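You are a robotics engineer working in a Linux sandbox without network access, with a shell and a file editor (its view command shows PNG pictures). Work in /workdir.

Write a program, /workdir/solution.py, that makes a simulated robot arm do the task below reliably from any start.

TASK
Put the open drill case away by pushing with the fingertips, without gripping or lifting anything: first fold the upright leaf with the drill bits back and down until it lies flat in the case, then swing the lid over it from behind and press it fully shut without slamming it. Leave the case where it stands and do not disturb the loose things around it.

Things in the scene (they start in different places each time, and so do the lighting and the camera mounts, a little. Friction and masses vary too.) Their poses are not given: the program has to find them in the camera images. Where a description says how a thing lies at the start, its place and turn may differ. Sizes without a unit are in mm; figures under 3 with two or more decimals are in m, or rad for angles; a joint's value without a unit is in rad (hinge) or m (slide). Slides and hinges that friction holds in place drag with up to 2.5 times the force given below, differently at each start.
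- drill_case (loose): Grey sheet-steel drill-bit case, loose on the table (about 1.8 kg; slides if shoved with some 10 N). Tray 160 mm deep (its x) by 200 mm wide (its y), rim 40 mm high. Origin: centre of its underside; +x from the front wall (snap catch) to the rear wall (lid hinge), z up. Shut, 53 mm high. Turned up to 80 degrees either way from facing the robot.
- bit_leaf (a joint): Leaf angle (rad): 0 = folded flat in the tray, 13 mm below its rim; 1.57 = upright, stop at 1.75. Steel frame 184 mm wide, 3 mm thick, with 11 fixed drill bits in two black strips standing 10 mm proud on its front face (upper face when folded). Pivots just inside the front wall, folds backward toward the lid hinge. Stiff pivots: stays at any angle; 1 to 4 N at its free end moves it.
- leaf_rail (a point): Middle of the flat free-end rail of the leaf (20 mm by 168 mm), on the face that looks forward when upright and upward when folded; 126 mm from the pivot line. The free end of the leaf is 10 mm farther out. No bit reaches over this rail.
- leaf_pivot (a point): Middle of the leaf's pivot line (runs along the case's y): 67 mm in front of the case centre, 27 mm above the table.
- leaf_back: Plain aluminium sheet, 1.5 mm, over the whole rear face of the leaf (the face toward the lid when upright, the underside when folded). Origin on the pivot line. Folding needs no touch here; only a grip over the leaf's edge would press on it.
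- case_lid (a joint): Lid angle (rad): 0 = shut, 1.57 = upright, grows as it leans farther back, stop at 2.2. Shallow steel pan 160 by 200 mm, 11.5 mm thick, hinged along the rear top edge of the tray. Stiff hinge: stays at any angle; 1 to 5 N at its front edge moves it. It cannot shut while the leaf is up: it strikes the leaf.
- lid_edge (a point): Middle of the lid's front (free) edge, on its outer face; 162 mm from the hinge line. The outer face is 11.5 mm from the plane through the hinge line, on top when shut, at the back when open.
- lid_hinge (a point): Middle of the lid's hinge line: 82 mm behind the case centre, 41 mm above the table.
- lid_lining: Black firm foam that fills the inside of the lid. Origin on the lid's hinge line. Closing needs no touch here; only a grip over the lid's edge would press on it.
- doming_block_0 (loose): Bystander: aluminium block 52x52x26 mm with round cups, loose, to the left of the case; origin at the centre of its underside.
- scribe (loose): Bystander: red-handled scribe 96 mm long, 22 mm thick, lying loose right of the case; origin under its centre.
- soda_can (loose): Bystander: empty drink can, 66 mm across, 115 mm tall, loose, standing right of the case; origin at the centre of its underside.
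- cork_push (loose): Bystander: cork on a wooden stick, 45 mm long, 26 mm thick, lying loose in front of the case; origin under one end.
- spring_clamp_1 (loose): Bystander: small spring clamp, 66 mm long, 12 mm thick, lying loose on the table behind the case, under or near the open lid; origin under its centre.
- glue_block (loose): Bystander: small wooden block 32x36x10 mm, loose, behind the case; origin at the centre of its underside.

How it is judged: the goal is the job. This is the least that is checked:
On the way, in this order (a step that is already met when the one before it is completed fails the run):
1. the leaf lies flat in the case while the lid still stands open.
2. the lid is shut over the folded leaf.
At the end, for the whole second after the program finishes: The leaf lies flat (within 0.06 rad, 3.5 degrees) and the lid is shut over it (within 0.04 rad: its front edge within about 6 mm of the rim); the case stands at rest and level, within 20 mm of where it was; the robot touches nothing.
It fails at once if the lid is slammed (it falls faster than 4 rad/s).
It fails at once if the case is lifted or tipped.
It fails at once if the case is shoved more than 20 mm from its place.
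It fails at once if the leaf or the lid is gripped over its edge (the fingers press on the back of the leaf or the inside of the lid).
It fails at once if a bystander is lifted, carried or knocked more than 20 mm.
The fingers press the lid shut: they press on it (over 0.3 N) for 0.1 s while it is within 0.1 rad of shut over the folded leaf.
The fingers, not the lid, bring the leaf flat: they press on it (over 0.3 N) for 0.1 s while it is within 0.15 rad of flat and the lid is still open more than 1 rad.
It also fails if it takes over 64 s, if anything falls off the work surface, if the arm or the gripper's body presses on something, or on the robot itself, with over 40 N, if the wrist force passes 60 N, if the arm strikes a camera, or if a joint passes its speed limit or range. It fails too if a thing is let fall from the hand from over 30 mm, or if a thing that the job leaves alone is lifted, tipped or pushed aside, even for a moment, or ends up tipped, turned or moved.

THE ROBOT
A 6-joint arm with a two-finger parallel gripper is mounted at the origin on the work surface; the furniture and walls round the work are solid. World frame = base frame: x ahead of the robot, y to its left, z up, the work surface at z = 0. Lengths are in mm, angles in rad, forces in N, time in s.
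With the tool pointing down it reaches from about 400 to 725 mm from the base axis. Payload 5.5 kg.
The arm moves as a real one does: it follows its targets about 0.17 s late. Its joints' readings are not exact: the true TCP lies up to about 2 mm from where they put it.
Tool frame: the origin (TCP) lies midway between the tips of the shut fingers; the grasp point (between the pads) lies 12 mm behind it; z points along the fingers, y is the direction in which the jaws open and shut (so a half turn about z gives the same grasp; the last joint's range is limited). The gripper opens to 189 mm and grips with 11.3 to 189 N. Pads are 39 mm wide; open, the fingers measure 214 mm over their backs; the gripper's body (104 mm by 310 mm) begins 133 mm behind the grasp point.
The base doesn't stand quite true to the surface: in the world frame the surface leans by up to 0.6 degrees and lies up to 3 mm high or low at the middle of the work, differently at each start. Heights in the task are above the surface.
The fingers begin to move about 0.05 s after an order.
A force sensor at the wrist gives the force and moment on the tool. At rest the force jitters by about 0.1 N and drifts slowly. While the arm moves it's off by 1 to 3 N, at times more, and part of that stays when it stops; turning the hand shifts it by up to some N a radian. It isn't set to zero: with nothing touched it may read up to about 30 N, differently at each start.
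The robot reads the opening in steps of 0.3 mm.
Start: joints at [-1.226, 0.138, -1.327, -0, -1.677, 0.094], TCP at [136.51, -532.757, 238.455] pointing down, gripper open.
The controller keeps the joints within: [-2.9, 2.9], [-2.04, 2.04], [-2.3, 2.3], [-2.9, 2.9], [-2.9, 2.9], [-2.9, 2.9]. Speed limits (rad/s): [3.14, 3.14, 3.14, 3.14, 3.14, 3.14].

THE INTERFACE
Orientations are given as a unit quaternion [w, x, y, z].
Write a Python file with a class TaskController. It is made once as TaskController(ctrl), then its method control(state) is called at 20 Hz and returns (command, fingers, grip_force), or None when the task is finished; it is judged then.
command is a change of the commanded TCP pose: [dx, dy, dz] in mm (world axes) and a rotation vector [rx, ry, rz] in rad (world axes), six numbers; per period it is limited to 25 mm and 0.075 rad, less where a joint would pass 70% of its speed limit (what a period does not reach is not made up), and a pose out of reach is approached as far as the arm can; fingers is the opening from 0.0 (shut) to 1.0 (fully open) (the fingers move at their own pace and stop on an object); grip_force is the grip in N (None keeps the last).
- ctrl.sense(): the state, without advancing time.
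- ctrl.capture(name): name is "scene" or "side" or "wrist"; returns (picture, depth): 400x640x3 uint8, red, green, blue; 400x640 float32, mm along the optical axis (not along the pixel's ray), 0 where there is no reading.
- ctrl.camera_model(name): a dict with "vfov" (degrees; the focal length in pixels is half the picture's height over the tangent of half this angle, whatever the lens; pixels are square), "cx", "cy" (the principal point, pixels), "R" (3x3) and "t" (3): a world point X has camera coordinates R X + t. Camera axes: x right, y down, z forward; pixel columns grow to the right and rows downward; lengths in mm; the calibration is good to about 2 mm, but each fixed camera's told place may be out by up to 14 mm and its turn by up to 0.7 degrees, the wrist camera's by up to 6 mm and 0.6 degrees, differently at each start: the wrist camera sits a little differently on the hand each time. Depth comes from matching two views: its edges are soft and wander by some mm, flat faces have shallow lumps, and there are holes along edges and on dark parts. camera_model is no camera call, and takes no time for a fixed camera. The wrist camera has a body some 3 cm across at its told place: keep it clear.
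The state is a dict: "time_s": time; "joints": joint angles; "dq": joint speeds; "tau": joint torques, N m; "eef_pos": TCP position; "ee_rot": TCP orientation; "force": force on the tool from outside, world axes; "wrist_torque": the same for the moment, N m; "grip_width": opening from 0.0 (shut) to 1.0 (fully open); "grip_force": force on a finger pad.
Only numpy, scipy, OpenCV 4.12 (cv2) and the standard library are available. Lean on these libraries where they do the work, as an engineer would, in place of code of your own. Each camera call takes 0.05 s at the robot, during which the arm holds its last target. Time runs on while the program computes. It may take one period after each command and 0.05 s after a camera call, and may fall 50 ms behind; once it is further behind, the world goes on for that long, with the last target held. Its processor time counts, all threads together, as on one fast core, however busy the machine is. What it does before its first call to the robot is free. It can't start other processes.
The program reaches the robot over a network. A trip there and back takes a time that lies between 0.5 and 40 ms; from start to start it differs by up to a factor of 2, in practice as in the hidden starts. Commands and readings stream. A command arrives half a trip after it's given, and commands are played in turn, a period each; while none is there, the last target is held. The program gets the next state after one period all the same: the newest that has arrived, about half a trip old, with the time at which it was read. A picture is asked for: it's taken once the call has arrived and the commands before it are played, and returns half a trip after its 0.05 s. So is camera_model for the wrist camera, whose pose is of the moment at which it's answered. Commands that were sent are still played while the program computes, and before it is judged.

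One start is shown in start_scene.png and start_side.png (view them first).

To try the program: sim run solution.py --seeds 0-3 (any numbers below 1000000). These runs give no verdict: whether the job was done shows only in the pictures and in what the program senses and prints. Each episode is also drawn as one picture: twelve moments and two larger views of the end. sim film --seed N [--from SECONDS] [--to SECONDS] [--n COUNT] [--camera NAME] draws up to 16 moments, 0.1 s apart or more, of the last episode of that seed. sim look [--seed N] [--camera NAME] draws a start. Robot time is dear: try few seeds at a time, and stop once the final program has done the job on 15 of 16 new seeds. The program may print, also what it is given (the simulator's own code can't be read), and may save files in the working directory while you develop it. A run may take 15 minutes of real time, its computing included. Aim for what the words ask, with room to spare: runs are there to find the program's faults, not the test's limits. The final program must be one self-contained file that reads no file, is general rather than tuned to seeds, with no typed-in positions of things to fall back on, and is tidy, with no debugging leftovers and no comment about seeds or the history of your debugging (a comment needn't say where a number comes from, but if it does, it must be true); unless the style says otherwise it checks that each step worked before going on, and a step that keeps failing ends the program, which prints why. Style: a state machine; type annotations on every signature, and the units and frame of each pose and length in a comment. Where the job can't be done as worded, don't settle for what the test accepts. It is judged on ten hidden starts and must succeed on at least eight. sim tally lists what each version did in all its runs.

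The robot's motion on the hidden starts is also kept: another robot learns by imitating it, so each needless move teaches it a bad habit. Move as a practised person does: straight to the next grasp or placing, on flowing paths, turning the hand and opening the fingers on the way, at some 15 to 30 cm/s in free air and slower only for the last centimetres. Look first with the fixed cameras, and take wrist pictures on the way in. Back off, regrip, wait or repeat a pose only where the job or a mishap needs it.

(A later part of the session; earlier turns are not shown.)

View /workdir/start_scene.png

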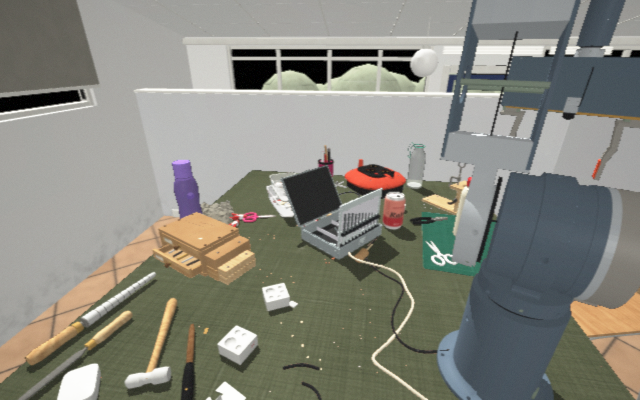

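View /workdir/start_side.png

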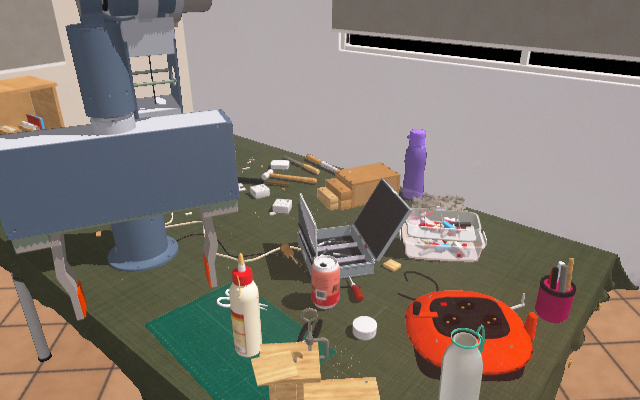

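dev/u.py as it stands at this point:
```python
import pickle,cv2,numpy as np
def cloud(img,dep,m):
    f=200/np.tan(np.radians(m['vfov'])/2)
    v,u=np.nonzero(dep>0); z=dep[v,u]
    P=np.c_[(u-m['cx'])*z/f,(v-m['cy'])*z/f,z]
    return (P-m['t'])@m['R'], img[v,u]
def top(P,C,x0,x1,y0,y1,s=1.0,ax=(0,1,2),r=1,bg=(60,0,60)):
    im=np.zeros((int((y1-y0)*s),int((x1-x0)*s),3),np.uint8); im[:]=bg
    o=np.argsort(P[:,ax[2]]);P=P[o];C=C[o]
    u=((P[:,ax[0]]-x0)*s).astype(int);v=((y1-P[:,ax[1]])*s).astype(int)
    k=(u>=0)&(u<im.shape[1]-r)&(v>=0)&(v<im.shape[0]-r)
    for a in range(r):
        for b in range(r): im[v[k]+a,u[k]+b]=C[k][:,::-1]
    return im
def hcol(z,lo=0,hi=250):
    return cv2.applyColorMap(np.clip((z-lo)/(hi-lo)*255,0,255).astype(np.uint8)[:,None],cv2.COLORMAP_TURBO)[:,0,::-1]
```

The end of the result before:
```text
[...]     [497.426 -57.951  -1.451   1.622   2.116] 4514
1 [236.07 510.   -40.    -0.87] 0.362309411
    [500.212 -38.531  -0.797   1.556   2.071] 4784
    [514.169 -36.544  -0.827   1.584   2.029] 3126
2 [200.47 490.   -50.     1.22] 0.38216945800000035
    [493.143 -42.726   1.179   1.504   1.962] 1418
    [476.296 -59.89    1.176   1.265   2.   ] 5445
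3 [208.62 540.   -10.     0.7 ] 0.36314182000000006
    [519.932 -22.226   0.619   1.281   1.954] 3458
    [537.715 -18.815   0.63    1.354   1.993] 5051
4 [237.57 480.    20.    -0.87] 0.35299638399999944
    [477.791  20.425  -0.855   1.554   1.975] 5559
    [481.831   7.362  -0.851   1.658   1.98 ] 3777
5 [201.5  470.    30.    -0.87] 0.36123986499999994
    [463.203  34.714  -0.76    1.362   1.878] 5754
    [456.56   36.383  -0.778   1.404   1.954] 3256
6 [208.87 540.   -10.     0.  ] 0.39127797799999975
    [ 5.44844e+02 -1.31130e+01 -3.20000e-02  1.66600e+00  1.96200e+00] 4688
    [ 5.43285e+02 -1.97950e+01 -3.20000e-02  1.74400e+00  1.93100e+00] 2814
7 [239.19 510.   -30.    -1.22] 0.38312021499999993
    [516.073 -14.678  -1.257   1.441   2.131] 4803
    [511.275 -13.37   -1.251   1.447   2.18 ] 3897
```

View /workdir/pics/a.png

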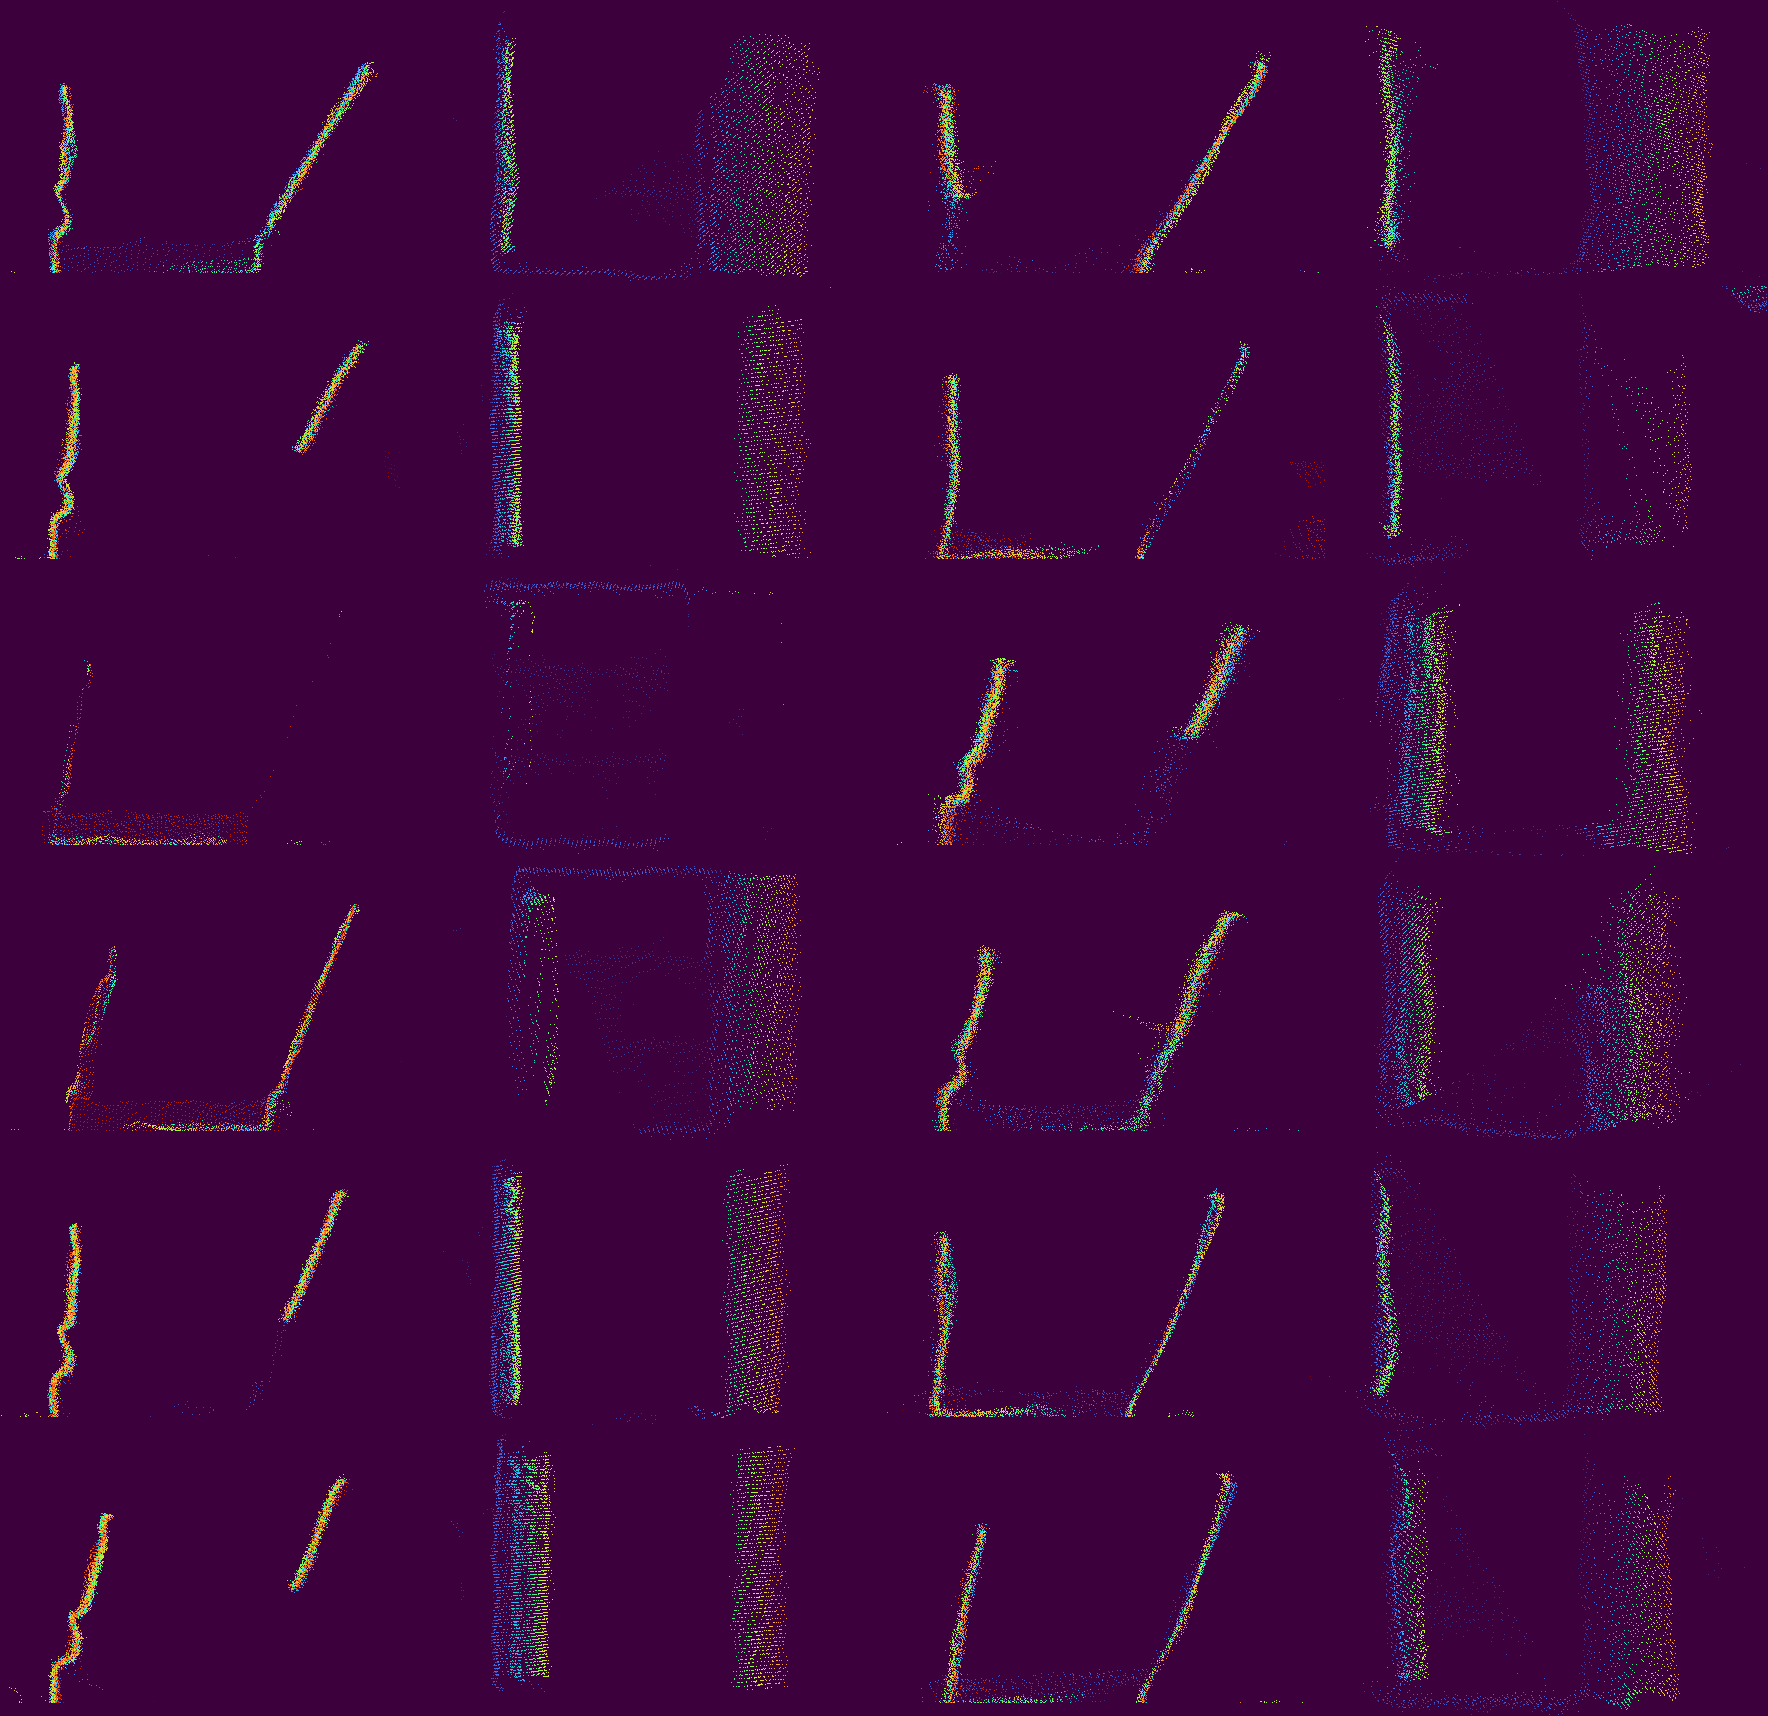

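```bash
cd /workdir; cat > dev/ex.py <<'E'
import numpy as np, pickle
from scipy.spatial.transform import Rotation as Ro
def ori(yaw,tilt): return Ro.from_euler('z',yaw)*Ro.from_euler('y',-tilt)*Ro.from_euler('x',np.pi)
class TaskController:
    def __init__(self, ctrl):
        self.c=ctrl; self.g=self.run(); self.log=[]; self.pics=[]
        s=ctrl.sense(); self.p=s['eef_pos'].copy(); self.R=Ro.from_quat(s['ee_rot'],scalar_first=True); self.f=1.0
    def move(self,p,R,T):
        p0,R0=self.p.copy(),self.R; rv=(R*R0.inv()).as_rotvec(); n=int(T*20); a0=0
        for i in range(1,n+1):
            a=.5-.5*np.cos(np.pi*i/n); d=(np.array(p)-p0)*(a-a0); self.p=self.p+d
            yield np.r_[d,rv*(a-a0)]; a0=a
        self.R=R
        for i in range(8): yield np.zeros(6)
    def snap(self,*names):
        self.pics.append({'state':self.c.sense(),**{n:(self.c.capture(n),self.c.camera_model(n)) for n in names}})
    def run(self):
        self.snap('wrist')
        self.f=0
        yield from self.move([330,-330,320],ori(-.5,0),1.6)
        self.snap('wrist','side')
        yield from self.move([400,-15,280],ori(0,.45),1.8); self.snap('wrist')
        yield from self.move([420,-15,190],ori(0,.45),1); self.snap('wrist')
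        yield from self.move([420,-15,200],ori(0,0),1); self.snap('wrist')
        yield from self.move([520,-15,290],ori(0,0),1); self.snap('wrist')
        yield from self.move([740,-15,250],ori(0,0),1.5); self.snap('wrist')
        yield from self.move([280,300,330],ori(.85,0),2.5); self.snap('wrist','scene')
        yield from self.move([280,300,330],ori(-.5,0.2),1.5); self.snap('wrist','scene')
        pickle.dump((self.log,self.pics),open('/workdir/data/ex.pkl','wb'))
    def control(self, s):
        self.log.append((s,self.p.copy()))
        c=next(self.g,None)
        return None if c is None else (c,self.f,20)
E
sim run dev/ex.py --seeds 6
cat > dev/v3.py <<'E'
from u import *
log,pics=pickle.load(open('data/ex.pkl','rb'))
r=[]
for p in pics[1:7]:
    im,dep=p['wrist'][0]; c=hcol(dep.ravel(),150,650).reshape(400,640,3)[:,:,::-1].copy(); c[dep==0]=255
    r.append(np.hstack([im[:,:,::-1],c])); print(p['state']['eef_pos'].round(1),p['state']['joints'].round(2),p['state']['force'].round(1),p['state']['grip_width'])
cv2.imwrite('pics/a.png',np.vstack(r[1:]))
cv2.imwrite('pics/b.png',cv2.resize(np.hstack([pics[7]['scene'][0][0][:300,100:400,::-1],pics[8]['scene'][0][0][:300,100:400,::-1]]),None,fx=3,fy=3,interpolation=2))
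E
python3 dev/v3.py
```

View /workdir/pics/a.png

View /workdir/pics/b.png

```text
seed 6: ran (17.32 s)
  peaks (forces smoothed over 0.04 s; joint_speed as a share of its limit): {'wrist_N': 2.83, 'joint_speed': 0.51}
seed 6 drawn, picture: /workdir/pics/film_9_6.png
1 run
[ 329.6 -330.1  320.7] [-0.68 -0.05 -1.35  0.   -1.84 -0.18] [-4.4  7.2  0.7] 0.0016493423843869327
[399.9 -14.8 280.8] [ 0.19 -0.86 -2.09 -0.08 -1.47  0.18] [-4.7  6.7  0.3] 0.0016493423843869327
[420.2 -15.3 191.2] [ 0.17 -0.87 -2.28 -0.08 -1.29  0.18] [-4.6  6.7  0.2] 0.0016493423843869327
[419.7 -15.2 199.5] [ 0.09 -0.22 -1.76 -0.   -1.61  0.09] [-4.9  6.6  1. ] 0.0016493423843869327
[519.9 -15.1 290.4] [ 0.07  0.08 -1.29 -0.   -1.78  0.07] [-5.2  6.7  0.9] 0.0016493423843869327
[740.2 -15.3 250.6] [ 0.05  0.82 -0.39 -0.   -1.94  0.05] [-5.2  6.6  1. ] 0.0016493423843869327
```

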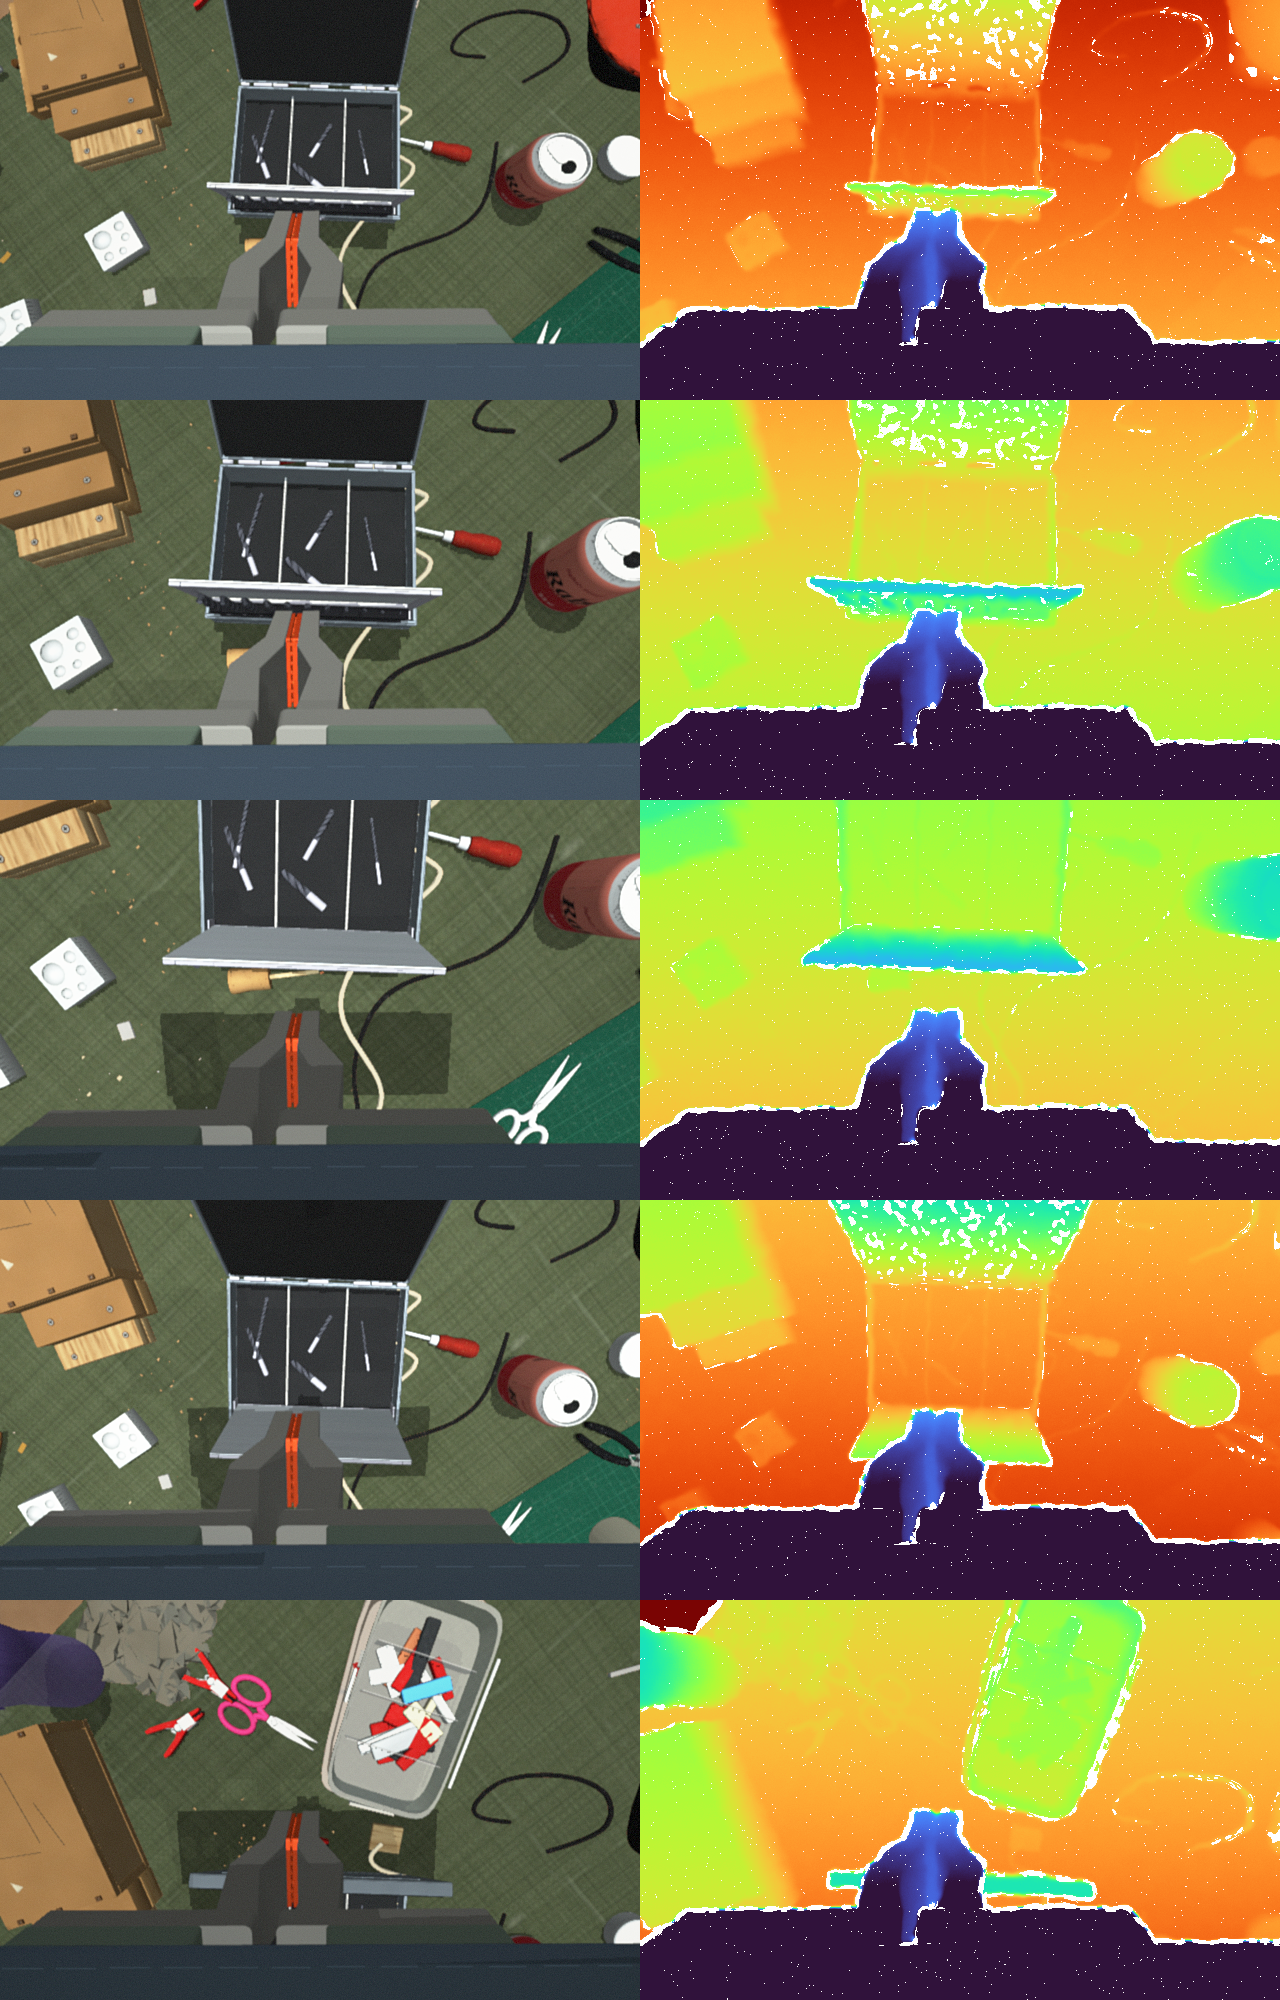

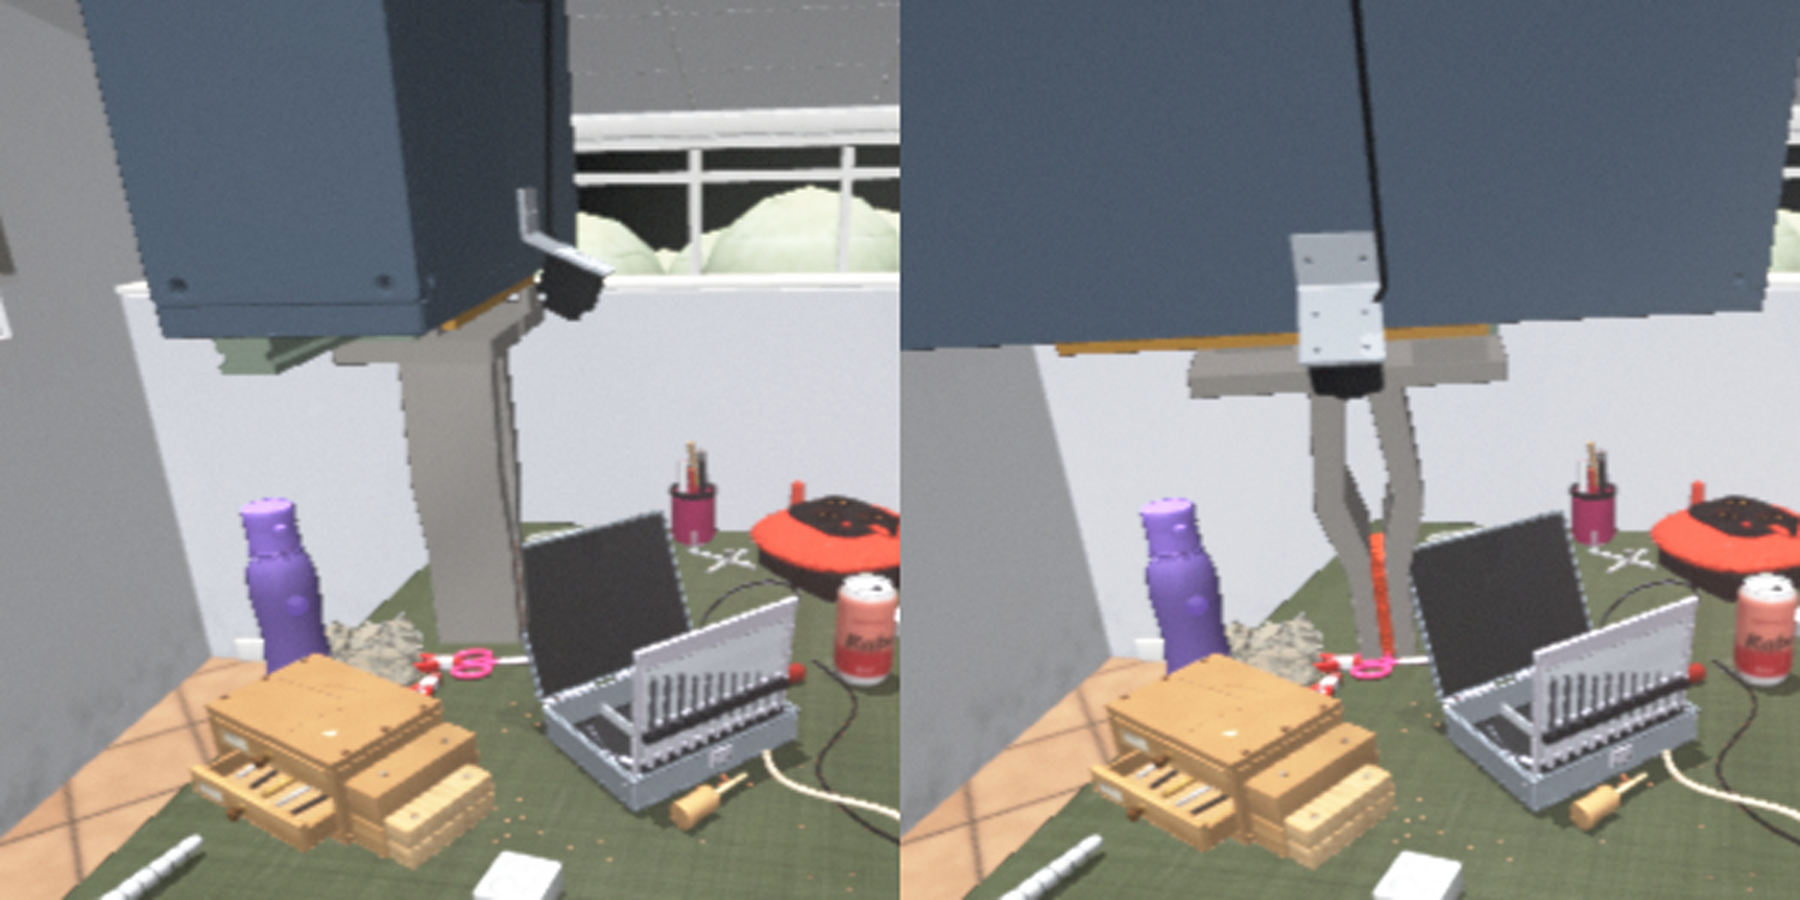

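```bash
cd /workdir; cat > dev/k.py <<'E'
from u import *
from scipy.spatial.transform import Rotation as Ro
from scipy.optimize import least_squares
log,pics=pickle.load(open('data/ex.pkl','rb'))
Q=np.array([s['joints'] for s,_ in log]);P=np.array([s['eef_pos'] for s,_ in log]);RR=Ro.from_quat([s['ee_rot'] for s,_ in log],scalar_first=True)
import itertools
def chain(Q,sg):
    R=Ro.identity(len(Q));out=[]
    for i,(ax,s) in enumerate(zip('zyyzyz',sg)):
        R=R*Ro.from_euler(ax,s*Q[:,i:i+1]); out.append(R)
    return out
for s4,s6 in itertools.product((1,-1),(1,-1)):
    c=chain(Q,(1,1,-1,s4,-1,s6)); E=c[-1].inv()*RR; print(s4,s6,E.mean().as_rotvec().round(3),(E*E.mean().inv()).magnitude().max())
    if (E*E.mean().inv()).magnitude().max()<.01:
        cols=[(0,0),(0,1),(0,2),(1,0),(1,2),(2,0),(2,2),(3,1),(4,2)]
        A=np.stack([c[i].as_matrix()[:,:,j].ravel() for i,j in cols],1); x=np.linalg.lstsq(A,P.ravel(),rcond=None)[0]; print(x.round(1),abs(A@x-P.ravel()).max())
T=np.array([s['time_s'] for s,_ in log]);C=np.array([c for _,c in log]);F=np.array([s['force'] for s,_ in log])
for i in range(0,85,2): print(round(T[i],3),C[i].round(1),P[i].round(1),F[i].round(1),round(log[i][0]['grip_width'],2))
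def tool(p):
    s=p['state'];R=Ro.from_quat(s['ee_rot'],scalar_first=True).as_matrix(); m=p['wrist'][1]
    print((R.T@(-m['R'].T@m['t']-s['eef_pos'])).round(1),(m['R']@R).round(3).ravel())
    X,Cc=cloud(*p['wrist'][0],m); return (X-s['eef_pos'])@R,Cc
r=[]
for p in [pics[0],pics[2]]+[pickle.load(open(f'data/s{k}.pkl','rb')) for k in range(3)]:
    X,Cc=tool(p); k=(X[:,2]<10)&(X[:,2]>-120); X=X[k];Cc=Cc[k]
    r.append(np.hstack([top(X,Cc,-120,120,-120,20,2.5,(1,2,0),r=2),top(X,hcol(X[:,1],-120,120),-60,60,-120,20,2.5,(0,2,1),r=1)]))
cv2.imwrite('pics/a.png',np.vstack(r))
cv2.imwrite('pics/b.png',cv2.resize(np.vstack([pics[3]['wrist'][0][0][150:350,160:460,::-1],pics[4]['wrist'][0][0][110:310,160:460,::-1]]),None,fx=4,fy=4,interpolation=2))
E
python3 dev/k.py
```

View /workdir/pics/a.png

View /workdir/pics/b.png

```text
1 1 [-0.    -0.     3.142] 6.958306745715042e-16
[ -0.   12.4 293.3  -0.  372.5   0.  499.3 -63.8 476.5] 9.094947017729282e-13
1 -1 [ 0.    -0.    -3.006] 3.1106624175511253
-1 1 [ 0.043  0.04  -3.139] 0.38659553539480496
-1 -1 [ 0.     0.042 -3.017] 3.138730852198027
0.0 [ 136.5 -532.6  238. ] [ 136.5 -532.6  238. ] [-2.8  7.2  0.8] 1.0
0.175 [ 138.3 -530.6  238.8] [ 136.5 -532.6  238. ] [-2.7  7.1  0.8] 0.98
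0.275 [ 143.8 -524.9  241.2] [ 136.9 -532.5  238.1] [-4.2  7.3 -1. ] 0.85
0.375 [ 152.8 -515.5  244.9] [ 140.6 -531.   240.6] [-3.4  5.6  1.1] 0.7
0.475 [ 164.8 -502.9  250. ] [ 147.1 -523.7  243.5] [-3.8  5.5 -0.4] 0.54
0.575 [ 179.5 -487.6  256.3] [ 156.9 -512.8  247.5] [-3.3  6.5  0.1] 0.38
0.675 [ 196.2 -470.1  263.3] [ 169.7 -499.3  252.8] [-3.3  6.6 -0. ] 0.22
0.775 [ 214.4 -451.1  271. ] [ 185.  -483.7  259.2] [-4.7  5.5  2.5] 0.06
0.875 [ 233.2 -431.3  279. ] [ 202.  -466.1  266.4] [-2.5  6.6  0.7] 0.01
0.975 [ 252.1 -411.5  287. ] [ 220.2 -447.1  274.1] [-4.4  7.7  0.9] 0.0
1.075 [ 270.3 -392.5  294.7] [ 238.9 -427.6  282. ] [-3.9  6.6  0.8] 0.0
1.175 [ 287.  -375.   301.8] [ 257.1 -408.   289.4] [-2.4  8.1  2.5] 0.0
1.275 [ 301.7 -359.7  308. ] [ 273.5 -388.3  294.7] [-2.4  6.6  1.8] 0.0
1.375 [ 313.7 -347.1  313.1] [ 288.3 -370.3  299.2] [-3.1  7.1  0.2] 0.0
1.475 [ 322.6 -337.7  316.9] [ 301.8 -355.7  304.9] [-3.3  8.2  1.1] 0.0
1.575 [ 328.1 -331.9  319.2] [ 312.9 -344.   309.6] [-3.   7.5  2.2] 0.0
1.675 [ 330. -330.  320.] [ 321.1 -336.   313.9] [-4.2  7.8  1.3] 0.0
1.775 [ 330. -330.  320.] [ 326.4 -331.8  317.5] [-3.8  8.3  1.1] 0.0
1.875 [ 330. -330.  320.] [ 328.6 -330.4  319.4] [-4.3  7.5  1. ] 0.0
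1.975 [ 330. -330.  320.] [ 329.3 -330.1  320.3] [-4.4  7.3  0.8] 0.0
2.075 [ 330. -330.  320.] [ 329.6 -330.1  320.7] [-4.4  7.2  0.7] 0.0
2.325 [ 330.5 -327.6  319.7] [ 329.9 -330.1  321. ] [-4.5  7.1  0.5] 0.0
2.425 [ 332.1 -320.5  318.8] [ 330.4 -329.6  321.1] [-4.2  6.2 -1.7] 0.0
2.525 [ 334.7 -308.9  317.3] [ 330.8 -326.4  322.2] [-3.9  5.5  1.8] 0.0
2.625 [ 338.2 -293.2  315.3] [ 332.9 -318.   320.7] [-4.   6.2  1.1] 0.0
2.725 [ 342.5 -273.7  312.9] [ 335.7 -305.3  318.9] [-3.7  6.1  0.1] 0.0
2.825 [ 347.5 -251.3  310. ] [ 339.5 -288.8  317.1] [-4.5  5.1  2.1] 0.0
2.925 [ 353.  -226.4  306.8] [ 344.  -268.8  314.8] [-4.8  5.7 -0.5] 0.0
3.025 [ 358.9 -199.8  303.5] [ 349.3 -246.   312.2] [-5.1  6.3  0.7] 0.0
3.125 [ 365.  -172.5  300. ] [ 355.  -221.   309.2] [-4.7  7.2  1.7] 0.0
3.225 [ 371.1 -145.2  296.5] [ 360.9 -194.5  305.9] [-3.7  7.1  1.6] 0.0
3.325 [ 377.  -118.6  293.2] [ 367.1 -167.1  302.5] [-4.5  7.1  1.9] 0.0
3.425 [382.5 -93.8 290. ] [ 373.9 -137.7  298.9] [-4.3  9.5  1. ] 0.0
3.525 [387.5 -71.3 287.1] [ 379.5 -111.   295.5] [-3.8  6.7 -1.1] 0.0
3.625 [391.8 -51.8 284.7] [384.5 -86.9 292.3] [-5.2  7.3  1.2] 0.0
3.725 [395.3 -36.1 282.7] [388.9 -65.3 289.4] [-4.2  7.3  0.2] 0.0
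3.825 [397.9 -24.5 281.2] [392.7 -46.9 286.9] [-4.9  7.4  0.1] 0.0
3.925 [399.5 -17.4 280.3] [395.6 -32.2 284.9] [-4.2  7.8 -0.9] 0.0
4.025 [400. -15. 280.] [397.8 -21.7 283.6] [-4.8  7.5 -0.2] 0.0
4.125 [400. -15. 280.] [399.  -16.  282.6] [-4.9  7.6 -0.3] 0.0
4.225 [400. -15. 280.] [399.7 -14.6 281.8] [-4.3  6.8  0.3] 0.0
4.325 [400. -15. 280.] [399.9 -14.6 281.1] [-4.7  6.6  0.3] 0.0
4.425 [400. -15. 280.] [399.9 -14.8 280.8] [-4.7  6.7  0.3] 0.0
[  85.    16.8 -244.4] [-0.     1.     0.    -0.973 -0.    -0.232 -0.232 -0.     0.973]
[  84.9   16.9 -244.3] [-0.001  1.    -0.    -0.973 -0.001 -0.232 -0.232  0.     0.973]
[  85.    16.8 -244.4] [-0.     1.     0.    -0.973 -0.    -0.232 -0.232 -0.     0.973]
[  85.    16.9 -244.4] [-0.     1.     0.    -0.973 -0.    -0.232 -0.232 -0.     0.973]
[  85.    16.8 -244.5] [-0.     1.     0.    -0.973 -0.    -0.232 -0.232 -0.     0.973]
```

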